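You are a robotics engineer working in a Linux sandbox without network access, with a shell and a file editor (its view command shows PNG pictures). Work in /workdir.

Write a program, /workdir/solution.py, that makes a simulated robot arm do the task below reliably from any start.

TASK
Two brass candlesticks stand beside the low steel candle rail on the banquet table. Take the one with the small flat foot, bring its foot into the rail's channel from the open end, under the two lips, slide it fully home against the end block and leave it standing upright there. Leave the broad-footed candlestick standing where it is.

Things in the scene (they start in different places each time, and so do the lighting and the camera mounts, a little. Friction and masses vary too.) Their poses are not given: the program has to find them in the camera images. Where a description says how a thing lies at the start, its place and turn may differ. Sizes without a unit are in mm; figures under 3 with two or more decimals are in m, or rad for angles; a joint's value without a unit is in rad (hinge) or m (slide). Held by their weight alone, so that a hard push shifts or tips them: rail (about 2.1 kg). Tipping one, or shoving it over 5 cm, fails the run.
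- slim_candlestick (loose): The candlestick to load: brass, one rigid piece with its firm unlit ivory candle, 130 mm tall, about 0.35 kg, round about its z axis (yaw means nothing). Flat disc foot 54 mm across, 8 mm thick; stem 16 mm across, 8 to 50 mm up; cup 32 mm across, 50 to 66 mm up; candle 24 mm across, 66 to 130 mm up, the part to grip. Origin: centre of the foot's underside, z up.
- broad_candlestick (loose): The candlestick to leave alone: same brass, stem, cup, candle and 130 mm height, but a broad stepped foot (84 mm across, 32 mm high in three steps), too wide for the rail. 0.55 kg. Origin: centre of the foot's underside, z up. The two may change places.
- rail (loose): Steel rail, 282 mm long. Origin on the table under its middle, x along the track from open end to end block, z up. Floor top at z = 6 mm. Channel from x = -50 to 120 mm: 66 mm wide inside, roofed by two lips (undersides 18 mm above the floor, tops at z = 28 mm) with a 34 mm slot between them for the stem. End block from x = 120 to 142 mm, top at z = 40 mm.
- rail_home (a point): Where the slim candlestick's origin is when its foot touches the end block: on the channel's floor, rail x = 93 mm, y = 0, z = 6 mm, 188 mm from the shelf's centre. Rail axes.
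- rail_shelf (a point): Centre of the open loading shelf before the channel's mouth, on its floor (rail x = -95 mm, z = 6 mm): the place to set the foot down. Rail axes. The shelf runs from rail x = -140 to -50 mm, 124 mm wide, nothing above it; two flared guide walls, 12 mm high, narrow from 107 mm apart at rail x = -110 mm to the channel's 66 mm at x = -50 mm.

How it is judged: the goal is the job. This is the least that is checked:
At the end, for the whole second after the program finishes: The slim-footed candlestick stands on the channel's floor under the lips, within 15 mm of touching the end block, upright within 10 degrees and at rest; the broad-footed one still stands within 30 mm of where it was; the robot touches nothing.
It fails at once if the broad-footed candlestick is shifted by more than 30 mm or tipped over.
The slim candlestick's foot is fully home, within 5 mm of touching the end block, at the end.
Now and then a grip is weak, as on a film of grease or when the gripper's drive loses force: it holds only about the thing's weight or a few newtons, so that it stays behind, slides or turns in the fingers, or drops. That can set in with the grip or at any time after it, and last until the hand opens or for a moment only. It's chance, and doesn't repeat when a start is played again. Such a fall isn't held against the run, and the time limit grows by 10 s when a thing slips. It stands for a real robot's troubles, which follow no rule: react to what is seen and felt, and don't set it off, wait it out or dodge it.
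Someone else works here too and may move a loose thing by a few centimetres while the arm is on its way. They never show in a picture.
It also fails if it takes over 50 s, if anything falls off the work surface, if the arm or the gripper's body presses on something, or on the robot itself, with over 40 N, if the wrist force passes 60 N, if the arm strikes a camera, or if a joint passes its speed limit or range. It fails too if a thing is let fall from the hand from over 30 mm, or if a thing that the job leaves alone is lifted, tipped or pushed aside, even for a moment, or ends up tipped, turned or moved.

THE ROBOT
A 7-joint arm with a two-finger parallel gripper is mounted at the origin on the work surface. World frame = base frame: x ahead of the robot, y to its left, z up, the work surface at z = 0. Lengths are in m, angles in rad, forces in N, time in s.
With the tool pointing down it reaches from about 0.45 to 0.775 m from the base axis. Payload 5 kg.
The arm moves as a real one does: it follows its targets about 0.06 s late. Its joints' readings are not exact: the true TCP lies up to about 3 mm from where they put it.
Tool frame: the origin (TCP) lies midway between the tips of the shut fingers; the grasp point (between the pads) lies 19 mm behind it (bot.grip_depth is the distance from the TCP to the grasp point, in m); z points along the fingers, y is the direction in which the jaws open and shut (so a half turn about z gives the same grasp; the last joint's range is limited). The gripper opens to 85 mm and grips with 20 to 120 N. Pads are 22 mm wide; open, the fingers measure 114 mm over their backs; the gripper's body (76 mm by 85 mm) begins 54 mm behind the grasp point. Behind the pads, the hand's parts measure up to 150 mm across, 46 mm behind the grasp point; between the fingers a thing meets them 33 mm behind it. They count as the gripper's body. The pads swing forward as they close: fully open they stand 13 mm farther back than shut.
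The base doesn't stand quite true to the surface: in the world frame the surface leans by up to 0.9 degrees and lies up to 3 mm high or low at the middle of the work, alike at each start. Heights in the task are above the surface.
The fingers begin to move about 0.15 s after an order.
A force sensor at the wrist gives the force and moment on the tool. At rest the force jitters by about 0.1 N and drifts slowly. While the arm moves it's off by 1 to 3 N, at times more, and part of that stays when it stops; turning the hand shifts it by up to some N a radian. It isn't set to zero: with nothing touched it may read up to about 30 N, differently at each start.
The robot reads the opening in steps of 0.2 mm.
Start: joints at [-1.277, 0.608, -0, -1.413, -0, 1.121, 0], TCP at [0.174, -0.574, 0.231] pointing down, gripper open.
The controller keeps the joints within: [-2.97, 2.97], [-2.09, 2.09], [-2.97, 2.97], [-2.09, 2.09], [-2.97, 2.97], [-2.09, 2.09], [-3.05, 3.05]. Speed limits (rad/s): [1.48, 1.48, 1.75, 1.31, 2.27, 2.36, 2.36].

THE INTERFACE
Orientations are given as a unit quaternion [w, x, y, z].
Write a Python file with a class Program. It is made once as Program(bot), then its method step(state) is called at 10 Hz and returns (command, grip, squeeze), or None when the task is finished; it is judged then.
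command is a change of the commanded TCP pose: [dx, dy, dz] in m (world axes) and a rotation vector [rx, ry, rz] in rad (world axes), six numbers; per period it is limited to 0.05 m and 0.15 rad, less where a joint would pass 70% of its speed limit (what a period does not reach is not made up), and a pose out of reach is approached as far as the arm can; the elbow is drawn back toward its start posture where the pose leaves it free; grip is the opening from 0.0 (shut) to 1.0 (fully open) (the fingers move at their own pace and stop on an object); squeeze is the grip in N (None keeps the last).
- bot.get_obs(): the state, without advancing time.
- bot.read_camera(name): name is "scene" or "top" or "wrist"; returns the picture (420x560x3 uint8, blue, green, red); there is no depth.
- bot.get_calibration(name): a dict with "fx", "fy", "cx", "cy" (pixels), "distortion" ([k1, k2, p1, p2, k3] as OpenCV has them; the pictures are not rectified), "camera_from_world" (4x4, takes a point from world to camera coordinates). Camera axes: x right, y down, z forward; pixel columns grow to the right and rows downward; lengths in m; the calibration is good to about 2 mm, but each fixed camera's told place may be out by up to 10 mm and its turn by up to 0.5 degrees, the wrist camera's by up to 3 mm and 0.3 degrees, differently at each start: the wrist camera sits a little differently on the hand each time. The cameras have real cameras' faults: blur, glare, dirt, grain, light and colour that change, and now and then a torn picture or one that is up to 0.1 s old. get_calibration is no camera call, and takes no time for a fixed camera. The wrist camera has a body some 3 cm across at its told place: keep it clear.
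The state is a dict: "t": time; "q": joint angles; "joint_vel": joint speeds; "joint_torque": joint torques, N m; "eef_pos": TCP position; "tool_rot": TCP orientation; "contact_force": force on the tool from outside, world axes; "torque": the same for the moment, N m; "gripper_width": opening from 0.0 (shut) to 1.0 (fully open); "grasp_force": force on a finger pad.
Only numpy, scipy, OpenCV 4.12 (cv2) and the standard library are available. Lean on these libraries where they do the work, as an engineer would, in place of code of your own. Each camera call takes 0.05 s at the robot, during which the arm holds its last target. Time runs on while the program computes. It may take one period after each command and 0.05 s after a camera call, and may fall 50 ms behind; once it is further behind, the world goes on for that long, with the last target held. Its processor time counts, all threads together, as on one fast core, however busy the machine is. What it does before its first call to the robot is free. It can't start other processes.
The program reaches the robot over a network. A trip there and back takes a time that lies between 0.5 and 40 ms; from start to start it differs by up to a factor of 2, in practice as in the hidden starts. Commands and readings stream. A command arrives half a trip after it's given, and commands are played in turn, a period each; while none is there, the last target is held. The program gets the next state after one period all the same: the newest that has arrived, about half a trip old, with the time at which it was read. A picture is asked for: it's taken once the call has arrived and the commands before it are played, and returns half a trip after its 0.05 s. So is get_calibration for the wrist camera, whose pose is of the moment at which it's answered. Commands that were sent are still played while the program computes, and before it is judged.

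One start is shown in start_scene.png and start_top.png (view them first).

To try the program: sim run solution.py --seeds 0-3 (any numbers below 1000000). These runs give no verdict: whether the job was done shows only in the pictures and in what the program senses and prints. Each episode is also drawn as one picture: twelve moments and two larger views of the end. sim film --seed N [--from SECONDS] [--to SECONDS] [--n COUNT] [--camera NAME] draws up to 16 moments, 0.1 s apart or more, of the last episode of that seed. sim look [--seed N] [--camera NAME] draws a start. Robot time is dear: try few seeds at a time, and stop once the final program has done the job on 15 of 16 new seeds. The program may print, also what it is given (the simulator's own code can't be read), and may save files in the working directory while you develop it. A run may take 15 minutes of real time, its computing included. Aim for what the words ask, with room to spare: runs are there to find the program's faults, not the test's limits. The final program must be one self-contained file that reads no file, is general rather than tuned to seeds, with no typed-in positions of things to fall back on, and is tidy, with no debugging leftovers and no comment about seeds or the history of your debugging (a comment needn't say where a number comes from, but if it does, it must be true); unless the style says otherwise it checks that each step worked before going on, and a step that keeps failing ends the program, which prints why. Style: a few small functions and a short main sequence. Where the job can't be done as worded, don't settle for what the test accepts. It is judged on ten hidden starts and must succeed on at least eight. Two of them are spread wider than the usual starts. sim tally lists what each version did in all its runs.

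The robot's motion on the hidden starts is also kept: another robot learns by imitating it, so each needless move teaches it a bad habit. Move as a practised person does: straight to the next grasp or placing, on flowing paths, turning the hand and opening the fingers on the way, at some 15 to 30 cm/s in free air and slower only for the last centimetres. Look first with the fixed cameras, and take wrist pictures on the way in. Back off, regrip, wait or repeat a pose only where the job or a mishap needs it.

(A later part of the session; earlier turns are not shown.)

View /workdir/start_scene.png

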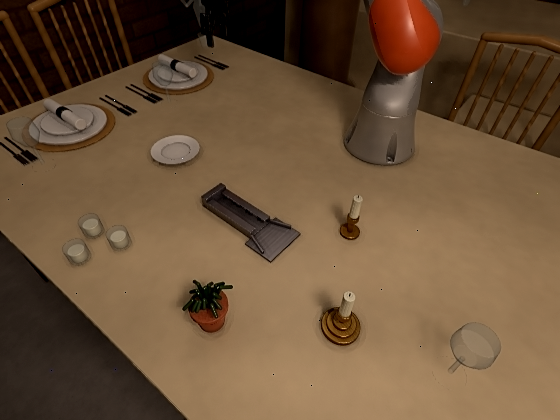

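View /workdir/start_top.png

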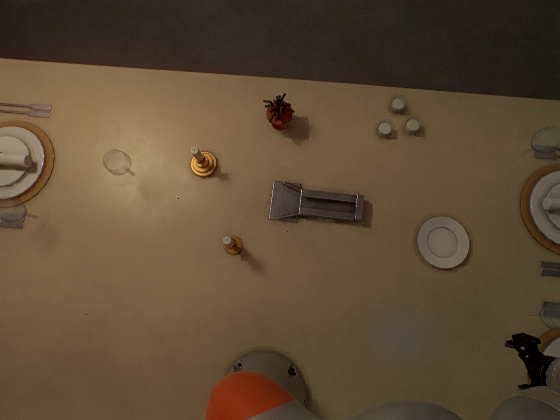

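```bash
cd /workdir; cat > solution.py <<'E'
"""Load the slim candlestick into the candle rail.

Things are found by laying the edges of their known shapes on the pictures: first in the fixed
cameras, then in the wrist camera on the way in. A pose is (x, y, z, yaw); the hand points down.
"""
from collections import deque

import cv2
import numpy as np
from scipy.ndimage import maximum_filter
from scipy.spatial.transform import Rotation

cv2.setNumThreads(1)

# A candlestick is a stack of cylinders: (radius, bottom, top) in mm.
SLIM = [(27, 0, 8), (8, 8, 50), (16, 50, 66), (12, 66, 130)]
BROAD = [(42, 0, 12), (32, 12, 22), (20, 22, 32), (8, 32, 50), (16, 50, 66), (12, 66, 130)]
# Upper edges of one half of the rail: (x0, y0, x1, y1, z) in mm.
RAIL = [(-140, 0, -140, 62, 6), (-140, 62, -50, 62, 6), (-50, 62, -50, 42, 6), (-110, 53.5, -50, 33, 18),
        (-50, 17, -50, 39, 28), (-50, 17, 115, 17, 28), (-50, 39, 115, 39, 28),
        (120, 0, 120, 39, 40), (120, 39, 142, 39, 40), (142, 0, 142, 39, 40)]
SHELF_X, HOME_X, FLOOR_Z = -0.097, 0.093, 0.006  # rail axes

PERIOD, LAG, ACCELERATION = 0.1, 0.075, 0.7
FAST, CARRY, SLIDE, CREEP = 0.28, 0.2, 0.12, 0.02  # m/s
OPEN, SQUEEZE = 0.7, 60.0
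GRIP_Z = 0.106   # grasp point above the foot's underside
CLEAR_Z = 0.19   # TCP height for passing over the candles
LIFT = 0.026     # the foot just clears the guide walls
SEEN = 0.55      # least edge score of a thing that is really there
ATTEMPTS = 5
UP = np.array([0.0, 0.0, 1.0, 0.0])
DOWNWARD = Rotation.from_euler("x", np.pi)


class Mishap(Exception):
    """A step did not work."""


# ---------------------------------------------------------------- geometry

def about_z(yaw):
    c, s = np.cos(yaw), np.sin(yaw)
    return np.array([[c, -s, 0], [s, c, 0], [0, 0, 1]])


def in_frame(pose, points):
    return (points[..., :3] - pose[:3]) @ about_z(pose[3])


def apart(a, b):
    return np.linalg.norm(a[..., :2] - b[..., :2], axis=-1)


def grid(*axes):
    return np.stack(np.meshgrid(*axes, indexing="ij"), axis=-1).reshape(-1, len(axes))


def span(middle, reach, step):
    return middle + step * np.arange(-round(reach / step), round(reach / step) + 1)


def tool_frame(state):
    frame = np.eye(4)
    frame[:3, :3] = Rotation.from_quat(np.roll(state["tool_rot"], -1)).as_matrix()
    frame[:3, 3] = state["eef_pos"]
    return frame


def route(start, goal, broad, rail):
    """A short smooth curve that keeps the low foot off the broad candlestick and the rail's lips."""
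    run = (goal - start)[:2]
    side = np.array([-run[1], run[0]]) / np.linalg.norm(run)
    a, b, c, d = grid([0, 0.33], span(0, 0.2, 0.02), [0.67, 1], span(0, 0.2, 0.02)).T[..., None, None]
    u = np.linspace(0, 1, 30)[:, None]
    curves = np.tile(start + u * (goal - start), (len(a), 1, 1))
    curves[..., :2] = (start[:2] + u ** 3 * run + 3 * u * (1 - u) ** 2 * (a * run + b * side)
                       + 3 * u ** 2 * (1 - u) * (c * run + d * side))
    local, radius = in_frame(rail, curves), np.linalg.norm(curves[..., :2], axis=-1)
    intrusions = (0.095 - apart(curves, broad), np.minimum(local[..., 0] + 0.092, 0.09 - abs(local[..., 1])),
                  0.44 - radius, radius - 0.76)
    cost = apart(curves[:, 1:], curves[:, :-1]).sum(axis=1) + 0.3 * (b ** 2 + d ** 2).ravel()
    cost += 20 * sum(np.maximum(depth, 0).max(axis=1) + np.maximum(depth, 0).mean(axis=1) for depth in intrusions)
    return curves[cost.argmin()]


# ---------------------------------------------------------------- vision

def rail_edges(eye):
    """Points on the rail's upper edges and their directions; they show to any eye above."""
    points, tangents = [], []
    for x0, y0, x1, y1, z in RAIL:
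        for side in (1, -1):
            run = np.array([x1 - x0, side * (y1 - y0), 0])
            n = int(0.8 * np.linalg.norm(run) ** 0.5)
            points.append([x0, side * y0, z] + np.outer((np.arange(n) + 0.5) / n, run))
            tangents.append(np.tile(run / np.linalg.norm(run), (n, 1)))
    return np.vstack(points) / 1000, np.vstack(tangents)


def stack_edges(stack, eye):
    """The points on a cylinder stack's rims and flanks that the eye sees, and their directions."""
    stack = np.array(stack) / 1000
    facing = np.arctan2(eye[1], eye[0])
    rows = []
    for radius, z in [*stack[:, [0, 2]], stack[0, :2]]:
        a = facing + np.linspace(0, 2 * np.pi, int(radius * 1000), endpoint=False)
        rows.append(np.c_[radius * np.cos(a), radius * np.sin(a), 0 * a + z, -np.sin(a), np.cos(a), 0 * a])
    for radius, bottom, top in stack:
        rows += [[radius * np.cos(a), radius * np.sin(a), z, 0, 0, 1]
                 for a in (facing + np.pi / 2, facing - np.pi / 2) for z in np.arange(bottom + 0.004, top, 0.007)]
    points, tangents = np.hsplit(np.vstack(rows), 2)
    sight = (eye - points) / np.linalg.norm(eye - points, axis=1, keepdims=True)
    rays = points[:, None] + sight[:, None] * np.arange(0.002, 0.15, 0.004)[:, None]
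    out, z = np.hypot(rays[..., :1], rays[..., 1:2]), rays[..., 2:]
    hidden = ((out < stack[:, 0] - 0.0003) & (z > stack[:, 1]) & (z < stack[:, 2])).any(axis=(1, 2))
    return points[~hidden], tangents[~hidden]


def slim_edges(eye):
    return stack_edges(SLIM, eye)


def broad_edges(eye):
    return stack_edges(BROAD, eye)


def edge_field(image):
    """Per pixel, the edge direction as a doubled-angle vector, its length the contrast to the surroundings."""
    log = cv2.log(cv2.GaussianBlur(image.astype(np.float32), (0, 0), 0.8) + 12)
    light_and_hue = cv2.transform(log, np.float32([[0.2, 0.5, 0.3], [0.8, -0.4, -0.4]]))
    gx, gy = cv2.Sobel(light_and_hue, -1, 1, 0), cv2.Sobel(light_and_hue, -1, 0, 1)
    a, b = (cv2.transform(term, np.float32([[1, 1]])) for term in (gx * gx - gy * gy, 2 * gx * gy))
    strength = np.sqrt(cv2.magnitude(a, b)) + 1e-6
    scale = strength * (cv2.blur(strength, (9, 9)) + 2 * np.median(strength[::4, ::4]) + 0.02)
    field = cv2.merge([a / scale, b / scale])
    field[:6] = field[-6:] = field[:, :6] = field[:, -6:] = 0
    return field


class View:
    """One picture, against which posed shapes are scored."""

    def __init__(self, image, calibration, camera_from_world):
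        c = calibration
        k = np.array([[c["fx"], 0, c["cx"]], [0, c["fy"], c["cy"]], [0, 0, 1]])
        self.projection, self.focal = k @ camera_from_world[:3], c["fx"]
        self.eye = np.linalg.inv(camera_from_world)[:3, 3]
        self.fields = {0: edge_field(cv2.undistort(image, k, np.array(c["distortion"])))}

    def pixels(self, points):
        h = points @ self.projection[:, :3].T + self.projection[:, 3]
        return h[:, :2] / h[:, 2:]

    def scores(self, shape, places, yaws, step):
        """How well the shape's edges lie on the picture's, per yaw and per place of a grid with this step."""
        middle = places.mean(axis=0)
        blur = round(0.5 * step * self.focal / np.linalg.norm(self.eye - middle))
        if blur not in self.fields:
            self.fields[blur] = cv2.GaussianBlur(self.fields[0], (0, 0), blur) * (1 + blur) ** 0.5
        edges = shape(self.eye - middle)
        shifts = np.float32(places @ self.projection[:, :3].T + self.projection[:, 3]).T
        sampling = cv2.INTER_LINEAR if step < 0.002 else cv2.INTER_NEAREST
        result = []
        for yaw in yaws:
            points, tangents = (e @ about_z(yaw).T for e in edges)
            run = self.pixels(middle + points + 0.001 * tangents) - self.pixels(middle + points)
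            angle = 2 * np.arctan2(run[:, 0], -run[:, 1])
            x, y, w = np.float32(self.projection[:, :3] @ points.T)[:, None, :] + shifts[:, :, None]
            found = cv2.remap(self.fields[blur], x / w, y / w, sampling).reshape(len(places), -1)
            result.append(found @ np.float32(np.c_[np.cos(angle), np.sin(angle)].ravel() / len(points)))
        return np.array(result)

    def fit(self, shape, pose, reach, rise=0.0, turn=0.0, avoid=None):
        """The shape's best pose near a guess, coarse to fine, and the score of its part in the picture."""
        for step in (0.004, 0.0015, 0.0005):
            places = grid(span(pose[0], reach, step), span(pose[1], reach, step), span(pose[2], rise, 3 * step))
            yaws = span(pose[3], turn, 10 * step)
            scores = self.scores(shape, places, yaws, step)
            if avoid is not None:
                scores[:, apart(places, avoid) < 0.06] = -1
            i, j = np.unravel_index(scores.argmax(), scores.shape)
            pose = np.r_[places[j], yaws[i]]
            reach, rise, turn = 1.2 * step, rise and 3 * step, turn and 10 * step
        pixels = self.pixels(shape(self.eye - pose[:3])[0] @ about_z(pose[3]).T + pose[:3])
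        share = ((pixels > 0) & (pixels < self.fields[0].shape[1::-1])).all(axis=1).mean()
        return pose, scores[i, j] / max(share, 0.5)


def search(views, shape, yaws, step, avoid=None):
    """Find a shape anywhere in the work area, in fixed cameras that may disagree by some centimetres."""
    xs, ys = np.arange(0.33, 0.87, step), np.arange(-0.48, 0.48, step)
    cells = 2 * round(0.012 / step) + 1
    total = sum(maximum_filter(np.block([[view.scores(shape, grid(x, y, [0.0]), yaws, step).reshape(-1, len(x), len(y))
                                          for y in np.array_split(ys, 5)] for x in np.array_split(xs, 3)]),
                               (1, cells, cells)) for view in views).ravel()
    poses = grid(yaws, xs, ys, [0.0])[:, [1, 2, 3, 0]]
    if avoid is not None:
        total[apart(poses, avoid) < 0.06] = 0
    candidates = []
    for _ in range(3):
        guess = poses[total.argmax()]
        fits, scores = zip(*(view.fit(shape, guess, 0.024, turn=0.12 * (len(yaws) > 1), avoid=avoid) for view in views))
        candidates.append((np.mean(scores), np.average(fits, axis=0, weights=np.maximum(scores, 0.01) ** 2)))
        total[apart(poses, guess) < 0.05] = 0
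    score, pose = max(candidates, key=lambda candidate: candidate[0])
    if score < 0.8 * SEEN:
        raise Mishap(f"the fixed cameras show no {shape.__name__.replace('_', ' ')}")
    return pose


# ---------------------------------------------------------------- the arm

class Arm:
    """Motion and senses. Methods that take time are generators of commands."""

    def __init__(self, bot):
        self.bot, self.state = bot, bot.get_obs()
        tool = tool_frame(self.state)
        self.pose = np.r_[tool[:3, 3], np.arctan2(tool[1, 0], tool[0, 0])]  # as commanded
        self.velocity, self.grip = np.zeros(4), OPEN
        self.speeds, self.forces = deque([0.0], 3), deque([self.state["contact_force"]], 6)
        self.lens = bot.get_calibration("wrist")
        self.camera_from_tool = np.array(self.lens["camera_from_world"]) @ tool

    def send(self, velocity):
        """One period at this velocity; motion that the arm's limits cut off is taken out of the commanded pose."""
        tool = Rotation.from_matrix(tool_frame(self.state)[:3, :3])
        lean = (Rotation.from_euler("z", self.pose[3]) * DOWNWARD * tool.inv()).as_rotvec()
        lean[2] -= LAG * self.velocity[3]
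        self.velocity = velocity
        self.pose = self.pose + velocity * PERIOD
        yield np.r_[velocity[:3] * PERIOD, 0.2 * lean + [0, 0, velocity[3] * PERIOD]], self.grip, SQUEEZE
        self.forces.append(self.state["contact_force"])
        self.speeds.append(np.linalg.norm(velocity[:3]))
        missed = self.pose[:3] - LAG * velocity[:3] - self.state["eef_pos"]
        slack = 0.0015 + 0.06 * max(self.speeds)
        self.pose[:3] -= missed - np.clip(missed, -slack, slack)

    def move(self, waypoints, speed, leave=0.0, end_speed=0.0, stop=None):
        """Follow waypoints with rounded corners until `leave` is left; True if `stop()` ended it sooner."""
        corners = np.vstack([self.pose, waypoints])
        arc = np.r_[0, np.cumsum(np.linalg.norm(np.diff(corners[:, :3], axis=0), axis=1) + 1e-6)]
        marks = np.linspace(0, arc[-1], int(arc[-1] / 0.001) + 2)
        path = np.transpose([np.interp(marks, arc, axis) for axis in corners.T])
        here = 0
        while True:
            here += np.linalg.norm(path[here:here + 60, :3] - self.pose[:3], axis=1).argmin()
            ahead = min(here + 8 + int(220 * self.speeds[-1]), len(path) - 1)
            gap = path[ahead] - self.pose
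            distance = np.linalg.norm(gap[:3])
            left = distance + arc[-1] - marks[ahead]
            if left < leave + 0.0003:
                return False
            braking = np.sqrt(end_speed ** 2 + ACCELERATION * max(left - leave * bool(end_speed), 0))
            change = gap / distance * min(speed, braking, distance / PERIOD) - self.velocity
            change *= min(1, ACCELERATION * PERIOD / (np.linalg.norm(change[:3]) + 1e-9))
            yield from self.send(np.clip(self.velocity + change, -0.9, 0.9))
            if stop and stop():
                return True

    def hold(self, periods=1):
        for _ in range(periods):
            yield from self.send(np.zeros(4))

    def set_grip(self, grip, done):
        """Work the fingers until `done(opening)`; False if that never comes."""
        self.grip = grip
        for _ in range(15):
            yield from self.hold()
            if done(self.state["gripper_width"]):
                return True
        return False

    def force(self, samples=1):
        return np.mean(list(self.forces)[-samples:], axis=0)

    def look(self):
        """A wrist view and the TCP's place at the moment it was taken, the start of the call's 0.05 s."""
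        before = self.bot.get_obs()
        image = self.bot.read_camera("wrist")
        after = self.bot.get_obs()
        share = np.clip(1 - 0.05 / max(after["t"] - before["t"], 0.05), 0, 1)
        tool = (1 - share) * tool_frame(before) + share * tool_frame(after)
        return View(image, self.lens, self.camera_from_tool @ np.linalg.inv(tool)), tool[:3, 3]


# ---------------------------------------------------------------- the job

class Program:
    def __init__(self, bot):
        self.bot, self.arm = bot, Arm(bot)
        self.rail = self.slim = self.broad = None
        self.foot = None  # the held foot's offset from the TCP, in the axes of the hand's yaw
        self.commands = self.run()

    def step(self, state):
        self.arm.state = state
        return next(self.commands, None)

    def run(self):
        self.survey()
        for _ in range(ATTEMPTS):
            try:
                yield from self.pick()
                if not self.on_track():
                    yield from self.carry()
                    yield from self.set_down()
                yield from self.slide_home()
                yield from self.release()
                self.check_home()
                break
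            except Mishap as mishap:
                print(f"{self.arm.state['t']:.1f} s: {mishap}")
                yield from self.let_go()
        else:
            print(f"Giving up after {ATTEMPTS} attempts.")
        yield from self.arm.move([np.r_[self.arm.pose[:2], 0.16, self.arm.pose[3]]], CARRY)

    # -- looking

    def survey(self):
        views = []
        for name in ("top", "scene"):
            calibration = self.bot.get_calibration(name)
            views.append(View(self.bot.read_camera(name), calibration, np.array(calibration["camera_from_world"])))
        self.rail = search(views, rail_edges, np.radians(np.arange(-180, 180, 7.5)), 0.01)
        self.broad = search(views, broad_edges, [0.0], 0.005)
        self.slim = search(views, slim_edges, [0.0], 0.005, avoid=self.broad)

    def see_broad(self, view):
        pose, score = view.fit(broad_edges, self.broad * [1, 1, 0, 0], 0.06)
        if score > SEEN:
            self.broad = pose

    def see_slim(self, view):
        pose, score = view.fit(slim_edges, self.slim, 0.07, rise=0.012, avoid=self.broad)
        if score > SEEN:
            self.slim = pose
        return score > SEEN

    def see_rail(self, view):
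        pose, score = view.fit(rail_edges, self.rail, 0.05, turn=0.24)
        pose, score = view.fit(rail_edges, pose, 0.004, rise=0.012, turn=0.04)
        if score > SEEN:
            self.rail = pose
        return score > SEEN

    def see_held(self, view, tcp):
        """True if the candlestick still sits in the fingers as it did."""
        expected = np.r_[tcp + about_z(self.arm.pose[3]) @ self.foot, 0]
        pose, score = view.fit(slim_edges, expected, 0.012, rise=0.024)
        return score > SEEN and np.linalg.norm(pose - expected) < 0.006

    def insist(self, see, complaint):
        """Look until `see(view, tcp)` holds; after a bad picture the arm stops for the next."""
        for _ in range(3):
            if see(*self.arm.look()):
                return
            yield from self.arm.hold(2)
        raise Mishap(complaint)

    # -- poses

    def rail_yaw(self):
        """The hand's yaw with the jaws along the rail and the camera on the side away from the base."""
        outward = np.arctan2(self.rail[1], self.rail[0])
        return outward + (self.rail[3] - outward) % np.pi - np.pi / 2

    def over_rail(self, x, height):
        """The hand's pose that puts the held foot on the rail's centre line, this high over its floor."""
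        foot = self.rail[:3] + about_z(self.rail[3]) @ [x, 0, FLOOR_Z + height]
        return np.r_[foot - about_z(self.rail_yaw()) @ self.foot, self.rail_yaw()]

    def held_place(self):
        return np.r_[self.arm.pose[:3] + about_z(self.arm.pose[3]) @ self.foot, 0]

    def on_track(self):
        x, y, _ = in_frame(self.rail, self.slim)
        return -0.11 < x < 0.11 and abs(y) < 0.012 or -0.08 < x < 0.11 and abs(y) < 0.03

    def grasp_path(self):
        """Over the candle and down on it, the jaws along the rail unless the other candle is in their way."""
        for turn in (0, 0.3, -0.3, 0.6, -0.6, 0.9, -0.9, 1.2, -1.2):
            grasp = np.r_[self.slim[:3] + [0, 0, GRIP_Z - self.bot.grip_depth], self.rail_yaw() + turn]
            across, along, _ = abs(in_frame(grasp, self.broad))
            if across > 0.045 or along > 0.088:
                break
        here = self.arm.pose
        if apart(here, grasp) < 0.012:
            return [np.r_[grasp[:2], (here[2] + grasp[2]) / 2, grasp[3]], grasp]
        over = np.r_[grasp[:2], np.clip(here[2], 0.16, CLEAR_Z), grasp[3]]
        return [np.r_[here[:2], max(here[2], over[2]), here[3]], over, grasp]

    # -- steps

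    def pick(self):
        arm = self.arm
        if apart(arm.pose, self.slim) > 0.15:
            yield from arm.move(self.grasp_path(), FAST, leave=0.19)
            view, _ = arm.look()
            self.see_broad(view)
            self.see_slim(view)
            yield from arm.move(self.grasp_path(), CARRY, leave=0.08, end_speed=0.1)
        yield from self.insist(lambda view, _: self.see_slim(view), "the slim candlestick is not seen standing")
        free = arm.force(4)
        if (yield from arm.move(self.grasp_path(), 0.15, stop=lambda: arm.force()[2] - free[2] > 8)):
            yield from arm.move([arm.pose + 0.04 * UP], CARRY)
            raise Mishap("the hand met something on its way down")
        yield from arm.set_grip(0.0, lambda width: width < 0.15 or arm.state["grasp_force"] > 10 and width < 0.33)
        if not 0.2 < arm.state["gripper_width"] < 0.36:
            raise Mishap("the fingers did not close on the candle")
        yield from self.insist(lambda view, _: self.see_grasp(view), "the candlestick is not seen in the fingers")

    def see_grasp(self, view):
        self.see_broad(view)
        if self.see_slim(view):
            self.foot = in_frame(np.r_[self.arm.state["eef_pos"], self.arm.pose[3]], self.slim)
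            return True
        return False

    def carry(self):
        arm = self.arm
        yield from arm.move([arm.pose + LIFT * UP], 0.12, leave=0.003)
        yield from self.insist(self.see_held, "the candlestick slipped in the fingers")
        for leave in (0.09, 0.012):
            while apart(arm.pose, self.over_rail(SHELF_X, 0)) > leave + 0.02 or leave < 0.02:
                goal = self.over_rail(SHELF_X, LIFT - FLOOR_Z)
                hanging = arm.force(2)
                upset = yield from arm.move(route(arm.pose, goal, self.broad, self.rail), CARRY, leave=leave,
                                            stop=lambda: np.linalg.norm(arm.force(2) - hanging) > 3)
                if not upset:
                    break
                yield from self.insist(self.see_held, "the candlestick slipped in the fingers")
            yield from self.insist(lambda view, tcp: self.see_held(view, tcp) and (self.see_rail(view) or leave > 0.02),
                                   "the candlestick slipped or the rail is not seen")

    def set_down(self):
        arm = self.arm
        yield from arm.move([self.over_rail(SHELF_X, 0.014), self.over_rail(SHELF_X, 0.005)], 0.08, end_speed=CREEP)
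        hanging = arm.force(3)
        if not (yield from arm.move([self.over_rail(SHELF_X, -0.008)], CREEP, end_speed=CREEP,
                                    stop=lambda: arm.force()[2] - hanging[2] > 2.5)):
            raise Mishap("the foot did not meet the shelf")
        self.hanging = hanging
        yield from arm.hold(2)

    def slide_home(self):
        arm = self.arm
        yield from self.insist(lambda view, tcp: self.see_rail(view), "the rail is not seen")
        z = arm.pose[2] + 0.004
        def at(x):
            p = self.over_rail(x, 0); p[2] = z
            return p
        yield from arm.move([at(SHELF_X+0.005), at(HOME_X - 0.008)], SLIDE, end_speed=CREEP)
        free = arm.force(3)
        along = about_z(self.rail[3])[:, 0]
        if not (yield from arm.move([at(HOME_X + 0.008)], CREEP, end_speed=CREEP, stop=lambda: (free - arm.force()) @ along > 3)):
            raise Mishap("the foot did not meet the end block")

    def release(self):
        yield from self.arm.set_grip(OPEN, lambda width: width > 0.45)
        if self.foot is not None:
            self.slim, self.foot = self.held_place(), None

    def check_home(self):
        view, _ = self.arm.look()
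        self.see_rail(view), self.see_slim(view)
        print(in_frame(self.rail, self.slim))

    def let_go(self):
        yield from self.release()
E
cat > mkdev.py <<'E'
import sys
src=open('solution.py').read()
open('dev.py','w').write(src+open('hooks.py').read()+(open(sys.argv[1]).read() if len(sys.argv)>1 else ''))
E
cat > hooks.py <<'E'

import pickle,time,os
np.set_printoptions(precision=4,suppress=True,linewidth=200)
LOG=dict(steps=[],views=[],fits=[])
_vi=View.__init__
def _init(s,image,c,m):
    _vi(s,image,c,m); s.k=len(LOG['views']); LOG['views'].append((image,c,m,LOG['steps'][-1][0]['t'] if LOG['steps'] else 0))
View.__init__=_init
_fit=View.fit
def _f(s,shape,pose,*a,**k):
    r=_fit(s,shape,pose,*a,**k); LOG['fits'].append((s.k,shape.__name__,np.array(pose),r[0],r[1])); return r
View.fit=_f
_P=Program
class Program(_P):
    def step(s,st):
        try: r=_P.step(s,st)
        except Exception:
            s.save(); raise
        g=s.commands; names=[]
        while g is not None and hasattr(g,'gi_code'): names.append(g.gi_code.co_name); g=g.gi_yieldfrom
        LOG['steps'].append((st,r,s.arm.pose.copy(),'/'.join(names[1:-1])))
        if r is None or len(LOG['steps'])==440: s.save()
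        return r
    def save(s):
        n=len(os.listdir('/workdir/logs')); pickle.dump(LOG,open('/workdir/logs/%d.pkl'%n,'wb')); print('log',n)
E
cat > show.py <<'E'
import sys,pickle,numpy as np,cv2
import solution as S
np.set_printoptions(precision=1,suppress=True,linewidth=200,floatmode='fixed')
L=pickle.load(open('logs/%s.pkl'%sys.argv[1],'rb'))
t0=float(sys.argv[2]) if len(sys.argv)>2 else 0; t1=float(sys.argv[3]) if len(sys.argv)>3 else 99
ev=[]
f0=L['steps'][0][0]['contact_force']
for st,r,p,n in L['steps']:
    ev.append((st['t'],'%.2f %s cmd %s F %s w %.1f gf %.0f %s'%(st['t'],st['eef_pos']*1000,(r[0][[0,1,2,5]]*1000 if r else None),st['contact_force']-f0,st['gripper_width']*85,st['grasp_force'],n)))
ims=[]
for k,(im,c,m,t) in enumerate(L['views']):
    if k<2: continue
    K=np.array([[c["fx"], 0, c["cx"]], [0, c["fy"], c["cy"]], [0, 0, 1]])
    v=S.View(im,c,m); im=cv2.undistort(im,K,np.array(c['distortion']))
    for kk,name,g,p,s in L['fits']:
        if kk==k:
            ev.append((t+.01,'      view %d %s %s -> %s %.2f'%(k,name,g*1000,p*1000,s)))
            if hasattr(S,name):
              pts=getattr(S,name)(v.eye-p[:3])[0]@S.about_z(p[3]).T+p[:3]
              for u in v.pixels(pts): cv2.circle(im,tuple(u.round().astype(int)),1,(0,255,0) if s>.55 else (0,0,255),-1)
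    cv2.putText(im,'%d t=%.1f'%(k,t),(5,20),0,.7,(255,255,255),2)
    if t0<=t<=t1: ims.append(im)
for t,e in sorted(ev,key=lambda e:e[0]):
    if t0<=t<=t1: print(e)
ims=ims[:15]
while len(ims)%3 or not ims: ims.append(np.zeros((420,560,3),'u1'))
cv2.imwrite('v.png',np.vstack([np.hstack(ims[i:i+3]) for i in range(0,len(ims),3)]))
E
mkdir -p logs; python3 mkdev.py; sim run dev.py --seeds 3; python3 show.py 0
```

View /workdir/v.png

```text
seed 3: ran (13.21 s, 0.55 s of it while the program computed)
  peaks (forces smoothed over 0.04 s; joint_speed as a share of its limit): {'wrist_N': 7.87, 'joint_speed': 0.52}; upsets: ['slim_candlestick was moved 25 mm at 3.2 s']
  printed:
    [ 0.094  -0.0004  0.0055]
    log 0
seed 3 drawn, picture: /workdir/pics/film_14_3.png
1 run
0.01 [ 173.7 -574.3  231.3] cmd [ 2.8  6.4 -0.3 10.8] F [0.0 0.0 0.0] w 85.0 gf 0 pick/move
0.73 [ 174.7 -571.9  231.1] cmd [ 5.6 12.8 -0.7 21.4] F [-0.5 -1.1 -0.4] w 85.0 gf 0 pick/move
0.83 [ 178.5 -563.2  230.7] cmd [ 8.4 19.2 -1.0 31.9] F [-0.5  0.1 -1.2] w 81.6 gf 0 pick/move
0.93 [ 185.2 -548.0  229.9] cmd [11.2 25.6 -1.3 42.6] F [-0.6 -1.5 -0.1] w 68.3 gf 0 pick/move
1.03 [ 194.8 -526.4  228.8] cmd [11.2 25.6 -1.3 42.4] F [-0.8 -0.6 -1.5] w 59.5 gf 0 pick/move
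1.13 [ 206.1 -500.7  227.6] cmd [11.2 25.6 -1.3 42.5] F [ 0.1  0.1 -0.9] w 59.5 gf 0 pick/move
1.23 [ 217.4 -475.0  226.3] cmd [11.2 25.6 -1.3 42.7] F [-0.5  0.2  0.5] w 59.5 gf 0 pick/move
1.33 [ 228.6 -449.4  225.0] cmd [11.2 25.6 -1.3 42.8] F [ 0.0 -1.1  0.5] w 59.5 gf 0 pick/move
1.43 [ 239.8 -423.7  223.6] cmd [11.2 25.6 -1.3 42.9] F [ 0.8 -0.2  0.9] w 59.5 gf 0 pick/move
1.53 [ 251.0 -398.1  222.3] cmd [11.2 25.6 -1.3 43.0] F [-0.4 -1.8 -0.4] w 59.5 gf 0 pick/move
1.63 [ 262.2 -372.5  221.0] cmd [11.2 25.6 -1.3 43.0] F [-0.7 -1.3  0.3] w 59.5 gf 0 pick/move
1.73 [ 273.4 -346.8  219.7] cmd [11.2 25.6 -1.3 43.1] F [ 1.9 -1.6  0.9] w 59.5 gf 0 pick/move
1.83 [ 284.6 -321.2  218.4] cmd [11.2 25.6 -1.3 43.1] F [-0.1 -2.3  0.1] w 59.5 gf 0 pick/move
1.93 [ 295.8 -295.6  217.1] cmd [11.2 25.6 -1.3 43.1] F [ 0.3 -2.0 -0.3] w 59.5 gf 0 pick/move
2.03 [ 307.0 -270.0  215.7] cmd [11.2 25.6 -1.3 43.2] F [-1.4 -0.2  0.3] w 59.5 gf 0 pick/move
2.13 [ 318.2 -244.3  214.4] cmd [11.2 25.6 -1.3 43.2] F [-0.6 -1.4  0.4] w 59.5 gf 0 pick/move
2.23 [ 329.4 -218.7  213.1] cmd [11.2 25.6 -1.3 43.2] F [ 0.3 -1.1  0.5] w 59.5 gf 0 pick/move
2.33 [ 340.6 -193.1  211.8] cmd [11.2 25.6 -1.3 43.2] F [ 0.6  0.3 -0.3] w 59.5 gf 0 pick/move
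2.43 [ 351.8 -167.5  210.5] cmd [11.2 25.6 -1.3 43.2] F [-0.1 -1.3  1.3] w 59.5 gf 0 pick/move
2.53 [ 362.9 -141.9  209.1] cmd [11.2 25.6 -1.3 43.2] F [-0.5 -1.1  0.6] w 59.5 gf 0 pick/move
2.63 [ 374.1 -116.3  207.8] cmd [11.2 25.6 -1.3 43.2] F [ 1.4 -0.5 -1.8] w 59.5 gf 0 pick/move
2.73 [385.3 -90.7 206.5] cmd [11.2 25.6 -1.3 43.2] F [ 0.9 -0.2  0.4] w 59.5 gf 0 pick/move
2.83 [396.5 -65.1 205.2] cmd [11.2 25.6 -1.3 43.2] F [ 0.2 -0.4  0.6] w 59.5 gf 0 pick/move
2.93 [407.7 -39.4 203.9] cmd [11.2 25.6 -1.3 43.2] F [-0.5 -0.8 -0.8] w 59.5 gf 0 pick/move
3.03 [418.9 -13.8 202.6] cmd [11.2 25.6 -1.3 43.2] F [-0.6 -1.3 -0.9] w 59.5 gf 0 pick/move
3.13 [430.1  11.8 201.3] cmd [11.2 25.6 -1.3 43.2] F [-0.8 -0.5 -0.3] w 59.5 gf 0 pick/move
3.23 [441.3  37.5 200.0] cmd [11.2 25.6 -1.3 43.2] F [-0.1 -1.4 -0.3] w 59.5 gf 0 pick/move
3.33 [452.5  63.1 198.7] cmd [11.2 25.6 -1.3 43.2] F [ 0.7 -2.0 -0.4] w 59.5 gf 0 pick/move
3.43 [463.7  88.8 197.3] cmd [11.2 25.6 -1.3 43.2] F [-1.6 -0.4  0.5] w 59.5 gf 0 pick/move
3.53 [474.9 114.4 196.1] cmd [11.2 25.6 -1.3 43.2] F [-0.8  0.2 -0.3] w 59.5 gf 0 pick/move
      view 2 broad_edges [479.8 139.4   0.0   0.0] -> [474.8 142.4   0.0   0.0] 0.84
      view 2 slim_edges [525.6 231.0   0.0   0.0] -> [506.6 259.5  -6.0   0.0] 1.05
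3.63 [486.1 140.0 194.7] cmd [ 5.4 21.7 -0.9 30.4] F [ 0.4 -1.0 -0.6] w 59.5 gf 0 pick/move
3.80 [495.1 164.2 193.4] cmd [ 1.7 19.9 -0.7 23.3] F [-0.1 -2.3 -0.5] w 59.5 gf 0 pick/move
3.90 [499.1 185.2 192.7] cmd [ 2.0 19.9 -0.7 23.9] F [ 0.5 -0.2 -0.0] w 59.5 gf 0 pick/move
4.00 [500.9 205.2 192.0] cmd [ 2.1 19.3 -4.9 23.2] F [ 0.3 -1.4  0.4] w 59.5 gf 0 pick/move
4.10 [503.0 224.9 189.8] cmd [  1.6  14.9 -10.4  18.0] F [ 0.1 -0.6  0.7] w 59.5 gf 0 pick/move
4.20 [505.0 242.7 182.9] cmd [  0.9   8.3 -12.4  10.1] F [1.3 0.4 0.3] w 59.5 gf 0 pick/move
4.30 [506.2 255.2 171.7] cmd [  0.2   1.4 -11.1   2.1] F [0.3 0.3 0.5] w 59.5 gf 0 pick/move
      view 3 slim_edges [506.6 259.5  -6.0   0.0] -> [509.1 254.5   1.5   0.0] 0.96
4.40 [506.6 261.0 159.6] cmd [  1.0  -3.2 -14.6  -0.6] F [-0.1  0.3  0.0] w 59.5 gf 0 pick/move
4.56 [507.3 260.7 147.2] cmd [  0.5  -1.4 -14.9   0.0] F [-0.4  0.8  1.4] w 59.5 gf 0 pick/move
4.66 [508.2 257.8 132.5] cmd [  0.3  -1.0 -15.0   0.1] F [ 0.0 -0.5  0.2] w 59.5 gf 0 pick/move
4.76 [508.5 256.5 117.5] cmd [  0.3  -0.8 -11.6   0.1] F [-0.6  0.1 -0.7] w 59.5 gf 0 pick/move
4.86 [508.7 255.5 103.7] cmd [ 0.2 -0.5 -7.4  0.1] F [-0.3  0.2 -1.2] w 59.5 gf 0 pick/move
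4.96 [508.9 254.8  93.7] cmd [ 0.0 -0.0 -0.4  0.2] F [-0.6 -0.3 -1.2] w 59.5 gf 0 pick/move
5.06 [508.9 254.4  88.9] cmd [0.0 0.0 0.0 0.2] F [ 0.1 -0.6 -1.1] w 59.5 gf 0 pick/set_grip/hold
5.16 [509.1 254.5  88.7] cmd [0.0 0.0 0.0 0.1] F [ 0.1 -0.6 -0.3] w 59.5 gf 0 pick/set_grip/hold
5.26 [509.1 254.5  88.8] cmd [0.0 0.0 0.0 0.1] F [ 0.2 -0.4 -0.4] w 56.0 gf 0 pick/set_grip/hold
5.36 [509.1 254.5  88.8] cmd [0.0 0.0 0.0 0.1] F [ 0.1 -0.3 -0.5] w 41.3 gf 0 pick/set_grip/hold
5.46 [509.1 254.5  88.8] cmd [0.0 0.0 0.0 0.1] F [ 0.1 -0.4 -0.3] w 26.4 gf 0 pick/set_grip/hold
      view 4 broad_edges [474.8 142.4   0.0   0.0] -> [475.3 141.9   0.0   0.0] 1.05
      view 4 slim_edges [509.1 254.5   1.5   0.0] -> [509.1 254.5   1.5   0.0] 1.04
5.56 [509.2 254.7  89.0] cmd [0.0 0.0 7.0 0.0] F [-1.0  0.1  6.7] w 22.7 gf 59 carry/move
5.72 [508.9 254.4  91.3] cmd [ 0.0  0.0 11.5  0.0] F [-0.5 -0.6 -4.0] w 22.5 gf 59 carry/move
5.83 [508.9 254.4  99.9] cmd [0.0 0.0 7.2 0.0] F [ 0.2 -0.3 -4.6] w 22.5 gf 59 carry/move
      view 5 slim_edges [509.0 254.3  23.5   0.0] -> [508.0 254.3  22.0   0.0] 1.22
5.92 [509.1 254.5 110.0] cmd [ 4.6 -4.7  4.8  0.0] F [-1.1  0.5 -3.3] w 22.5 gf 59 carry/move
6.09 [510.6 252.8 116.3] cmd [ 8.6 -8.9  1.0 -0.1] F [-1.3  0.6 -4.4] w 22.5 gf 59 carry/move
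6.19 [516.9 246.7 119.7] cmd [ 12.1 -13.9  -2.6  -0.1] F [-0.6  0.2 -2.6] w 22.5 gf 59 carry/move
6.29 [526.8 236.0 119.5] cmd [ 11.2 -16.5  -1.4  -0.1] F [-1.0  1.2 -2.9] w 22.5 gf 59 carry/move
6.39 [538.6 221.0 117.2] cmd [  9.1 -17.8  -0.8  -0.0] F [-0.1  0.8 -4.4] w 22.5 gf 59 carry/move
6.49 [549.0 203.9 115.9] cmd [  6.5 -18.9  -0.5   0.0] F [-0.2 -0.3 -3.7] w 22.5 gf 59 carry/move
6.59 [557.1 185.6 115.2] cmd [  3.2 -19.7  -0.4   0.0] F [ 0.5  0.3 -2.4] w 22.5 gf 59 carry/move
6.69 [562.4 166.4 114.8] cmd [ -0.7 -20.0  -0.2   0.0] F [ 0.0  1.2 -4.1] w 22.5 gf 59 carry/move
6.79 [564.2 146.5 114.5] cmd [ -4.6 -19.5  -0.2   0.0] F [ 0.7  0.2 -4.5] w 22.5 gf 59 carry/move
6.89 [562.1 126.7 114.3] cmd [ -7.6 -18.5  -0.1   0.0] F [ 0.6 -0.5 -4.9] w 22.5 gf 59 carry/move
6.99 [556.4 107.5 114.1] cmd [-10.0 -17.3  -0.1   0.0] F [ 1.5 -0.5 -4.3] w 22.5 gf 59 carry/move
7.09 [547.9  89.5 114.0] cmd [-11.6 -16.3  -0.1   0.0] F [ 1.3 -0.3 -3.4] w 22.5 gf 59 carry/move
7.19 [537.2  72.5 113.9] cmd [-12.6 -15.5  -0.1   0.0] F [ 0.1 -0.8 -3.9] w 22.5 gf 59 carry/move
7.29 [525.2  56.6 113.9] cmd [-13.3 -14.9  -0.1   0.0] F [-0.5 -0.8 -3.9] w 22.5 gf 59 carry/move
7.39 [512.3  41.3 113.8] cmd [-13.6 -14.6  -0.1  -0.0] F [-0.5 -0.5 -4.3] w 22.5 gf 59 carry/move
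      view 6 slim_edges [497.7  25.2  26.2   0.0] -> [496.7  25.2  24.7   0.0] 1.22
      view 6 rail_edges [  443.2  -141.3     0.0 -1489.8] -> [  440.7  -136.8     0.0 -1519.8] 0.54
      view 6 rail_edges [  440.7  -136.8     0.0 -1519.8] -> [  441.2  -138.3    -1.5 -1504.8] 0.55
7.49 [498.9  26.5 113.7] cmd [-13.7 -14.5  -0.5  -4.1] F [ 0.7 -0.6 -3.2] w 22.5 gf 59 carry/move
7.70 [485.4  12.2 113.6] cmd [-13.7 -14.5  -0.4  -3.7] F [ 2.0  1.4 -3.5] w 22.5 gf 59 carry/move
7.80 [471.5  -2.5 113.0] cmd [-11.6 -12.3  -0.4  -3.0] F [-0.8 -2.3 -3.1] w 22.5 gf 59 carry/move
7.90 [458.5 -16.4 112.7] cmd [-8.9 -9.4 -0.3 -2.2] F [-1.4 -1.2 -2.2] w 22.5 gf 59 carry/move
      view 7 slim_edges [446.5 -29.1  24.8   0.0] -> [446.5 -29.1  23.3   0.0] 1.19
      view 7 rail_edges [  441.2  -138.3    -1.5 -1504.8] -> [  440.2  -140.3    -1.5 -1484.8] 0.72
      view 7 rail_edges [  440.2  -140.3    -1.5 -1484.8] -> [  438.2  -140.8    -6.0 -1499.8] 0.79
8.00 [447.9 -27.6 112.4] cmd [-5.2 -5.2 -4.5  0.1] F [-1.2 -0.8 -3.5] w 22.5 gf 59 set_down/move
8.17 [440.6 -35.4 110.6] cmd [-2.7 -2.5 -7.1  1.4] F [ 0.7  0.2 -3.3] w 22.5 gf 59 set_down/move
8.27 [436.2 -39.5 105.1] cmd [-2.7 -2.5 -7.1  1.4] F [-0.8 -0.4 -2.6] w 22.5 gf 59 set_down/move
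8.37 [433.5 -42.0  98.0] cmd [-0.4 -0.4 -1.0  0.2] F [-0.4 -0.7 -3.0] w 22.5 gf 59 set_down/move
8.47 [431.4 -43.6  93.1] cmd [ 0.0  0.0 -2.0  0.0] F [-0.9 -0.6 -4.4] w 22.5 gf 59 set_down/move
8.57 [431.5 -43.9  91.8] cmd [0.0 0.0 0.0 0.0] F [-0.3 -0.8  5.8] w 22.5 gf 60 set_down/hold
8.67 [431.5 -43.9  90.6] cmd [ 0.0  0.0  0.0 -0.0] F [-0.4 -0.9  5.3] w 22.5 gf 60 set_down/hold
      view 8 rail_edges [  438.2  -140.8    -6.0 -1499.8] -> [  437.7  -139.8    -6.0 -1499.8] 0.81
      view 8 rail_edges [  437.7  -139.8    -6.0 -1499.8] -> [  438.2  -139.8    -4.5 -1504.8] 0.87
8.77 [431.5 -43.9  90.6] cmd [ 0.9 -5.8  3.7 -4.7] F [-0.4 -0.8  4.1] w 22.5 gf 60 slide_home/move
8.93 [431.6 -45.9  91.9] cmd [  0.8 -11.9   0.2  -0.2] F [-0.1  0.5 -4.2] w 22.5 gf 59 slide_home/move
9.03 [432.7 -53.9  94.3] cmd [  0.8 -12.0   0.0  -0.2] F [ 0.5  1.5 -3.5] w 22.5 gf 59 slide_home/move
9.13 [433.4 -66.0  94.4] cmd [  0.8 -12.0   0.0  -0.1] F [-0.2 -0.4 -4.4] w 22.5 gf 59 slide_home/move
9.23 [434.2 -78.0  94.4] cmd [  0.8 -12.0   0.0  -0.0] F [-0.1  0.1 -3.8] w 22.5 gf 59 slide_home/move
9.33 [435.0 -90.0  94.4] cmd [  0.8 -12.0   0.0   0.0] F [-0.9 -1.0 -3.7] w 22.5 gf 59 slide_home/move
9.43 [ 435.8 -101.9   94.4] cmd [  0.8 -12.0   0.0   0.0] F [-1.2 -0.0 -3.2] w 22.5 gf 59 slide_home/move
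9.53 [ 436.6 -113.9   94.4] cmd [  0.8 -12.0   0.0  -0.0] F [-0.5 -0.4 -2.6] w 22.5 gf 59 slide_home/move
9.63 [ 437.4 -125.9   94.5] cmd [  0.8 -12.0   0.0   0.0] F [-0.7  0.1 -3.3] w 22.5 gf 59 slide_home/move
9.73 [ 438.2 -137.9   94.4] cmd [  0.8 -12.0   0.0   0.0] F [-0.1 -0.8 -3.3] w 22.5 gf 59 slide_home/move
9.83 [ 438.9 -149.8   94.5] cmd [  0.8 -12.0   0.0   0.0] F [-0.5 -0.5 -3.5] w 22.5 gf 59 slide_home/move
9.93 [ 439.7 -161.8   94.5] cmd [  0.8 -12.0   0.0   0.0] F [-0.9 -0.8 -2.8] w 22.5 gf 59 slide_home/move
10.03 [ 440.5 -173.8   94.4] cmd [  0.8 -12.0   0.0   0.0] F [-0.7  0.7 -4.3] w 22.5 gf 59 slide_home/move
10.13 [ 441.3 -185.7   94.4] cmd [  0.8 -12.0   0.0  -0.0] F [-0.8 -0.1 -3.2] w 22.5 gf 59 slide_home/move
10.23 [ 442.1 -197.7   94.5] cmd [  0.8 -11.7   0.0   0.0] F [-0.2 -1.4 -3.6] w 22.5 gf 59 slide_home/move
10.33 [ 442.9 -209.6   94.4] cmd [ 0.5 -7.4  0.0  0.0] F [-0.9 -1.0 -3.5] w 22.5 gf 59 slide_home/move
10.43 [ 443.5 -219.8   94.4] cmd [ 0.1 -2.0  0.0  0.1] F [-1.5 -1.0 -3.9] w 22.5 gf 59 slide_home/move
10.53 [ 443.9 -225.3   94.4] cmd [ 0.1 -2.0  0.0  0.1] F [-0.2 -0.8 -3.2] w 22.5 gf 59 slide_home/move
10.63 [ 444.0 -227.2   94.4] cmd [ 0.1 -2.0  0.0  0.0] F [-0.6 -0.1 -3.9] w 22.5 gf 59 slide_home/move
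10.73 [ 444.1 -229.1   94.4] cmd [ 0.1 -2.0  0.0 -0.0] F [ 0.2 -0.3 -4.1] w 22.5 gf 59 slide_home/move
10.83 [ 444.3 -231.1   94.4] cmd [ 0.1 -2.0  0.0 -0.0] F [-0.7  0.2 -3.5] w 22.5 gf 59 slide_home/move
10.93 [ 444.4 -233.1   94.4] cmd [ 0.0  0.0  0.0 -0.0] F [-0.4  2.4 -2.5] w 22.5 gf 59 release/set_grip/hold
11.03 [ 444.4 -233.9   94.4] cmd [ 0.0  0.0  0.0 -0.1] F [-0.5  5.6 -2.2] w 22.5 gf 60 release/set_grip/hold
11.13 [ 444.5 -234.0   94.4] cmd [ 0.0  0.0  0.0 -0.1] F [ 0.0 -0.4 -0.1] w 26.1 gf 0 release/set_grip/hold
      view 9 rail_edges [  438.2  -139.8    -4.5 -1504.8] -> [  437.7  -138.8    -4.5 -1499.8] 1.08
      view 9 rail_edges [  437.7  -138.8    -4.5 -1499.8] -> [  437.7  -138.8    -4.5 -1499.8] 1.08
      view 9 slim_edges [ 444.5 -234.6    7.0    0.0] -> [ 444.0 -232.6    1.0    0.0] 0.74
11.23 [ 444.6 -234.4   94.5] cmd [ 0.0  0.0  7.0 -0.0] F [-0.4 -0.6 -0.1] w 40.7 gf 0 move
11.39 [ 444.4 -234.3   97.0] cmd [ 0.0  0.0 14.0  0.0] F [-0.5 -0.6 -1.3] w 59.4 gf 0 move
11.49 [ 444.4 -234.3  106.6] cmd [ 0.0  0.0 17.6  0.0] F [-1.1 -0.4 -1.5] w 59.5 gf 0 move
11.59 [ 444.5 -234.4  122.0] cmd [ 0.0  0.0 13.7  0.0] F [-0.5 -0.4 -1.0] w 59.5 gf 0 move
11.69 [ 444.7 -234.4  138.3] cmd [0.0 0.0 9.6 0.0] F [ 0.0  0.1 -0.1] w 59.5 gf 0 move
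11.79 [ 444.7 -234.5  150.6] cmd [ 0.0  0.0  3.5 -0.0] F [-1.0 -0.3 -0.3] w 59.5 gf 0 move
11.89 [ 444.7 -234.5  157.9] cmd None F [ 0.4 -0.2  0.1] w 59.5 gf 0
```

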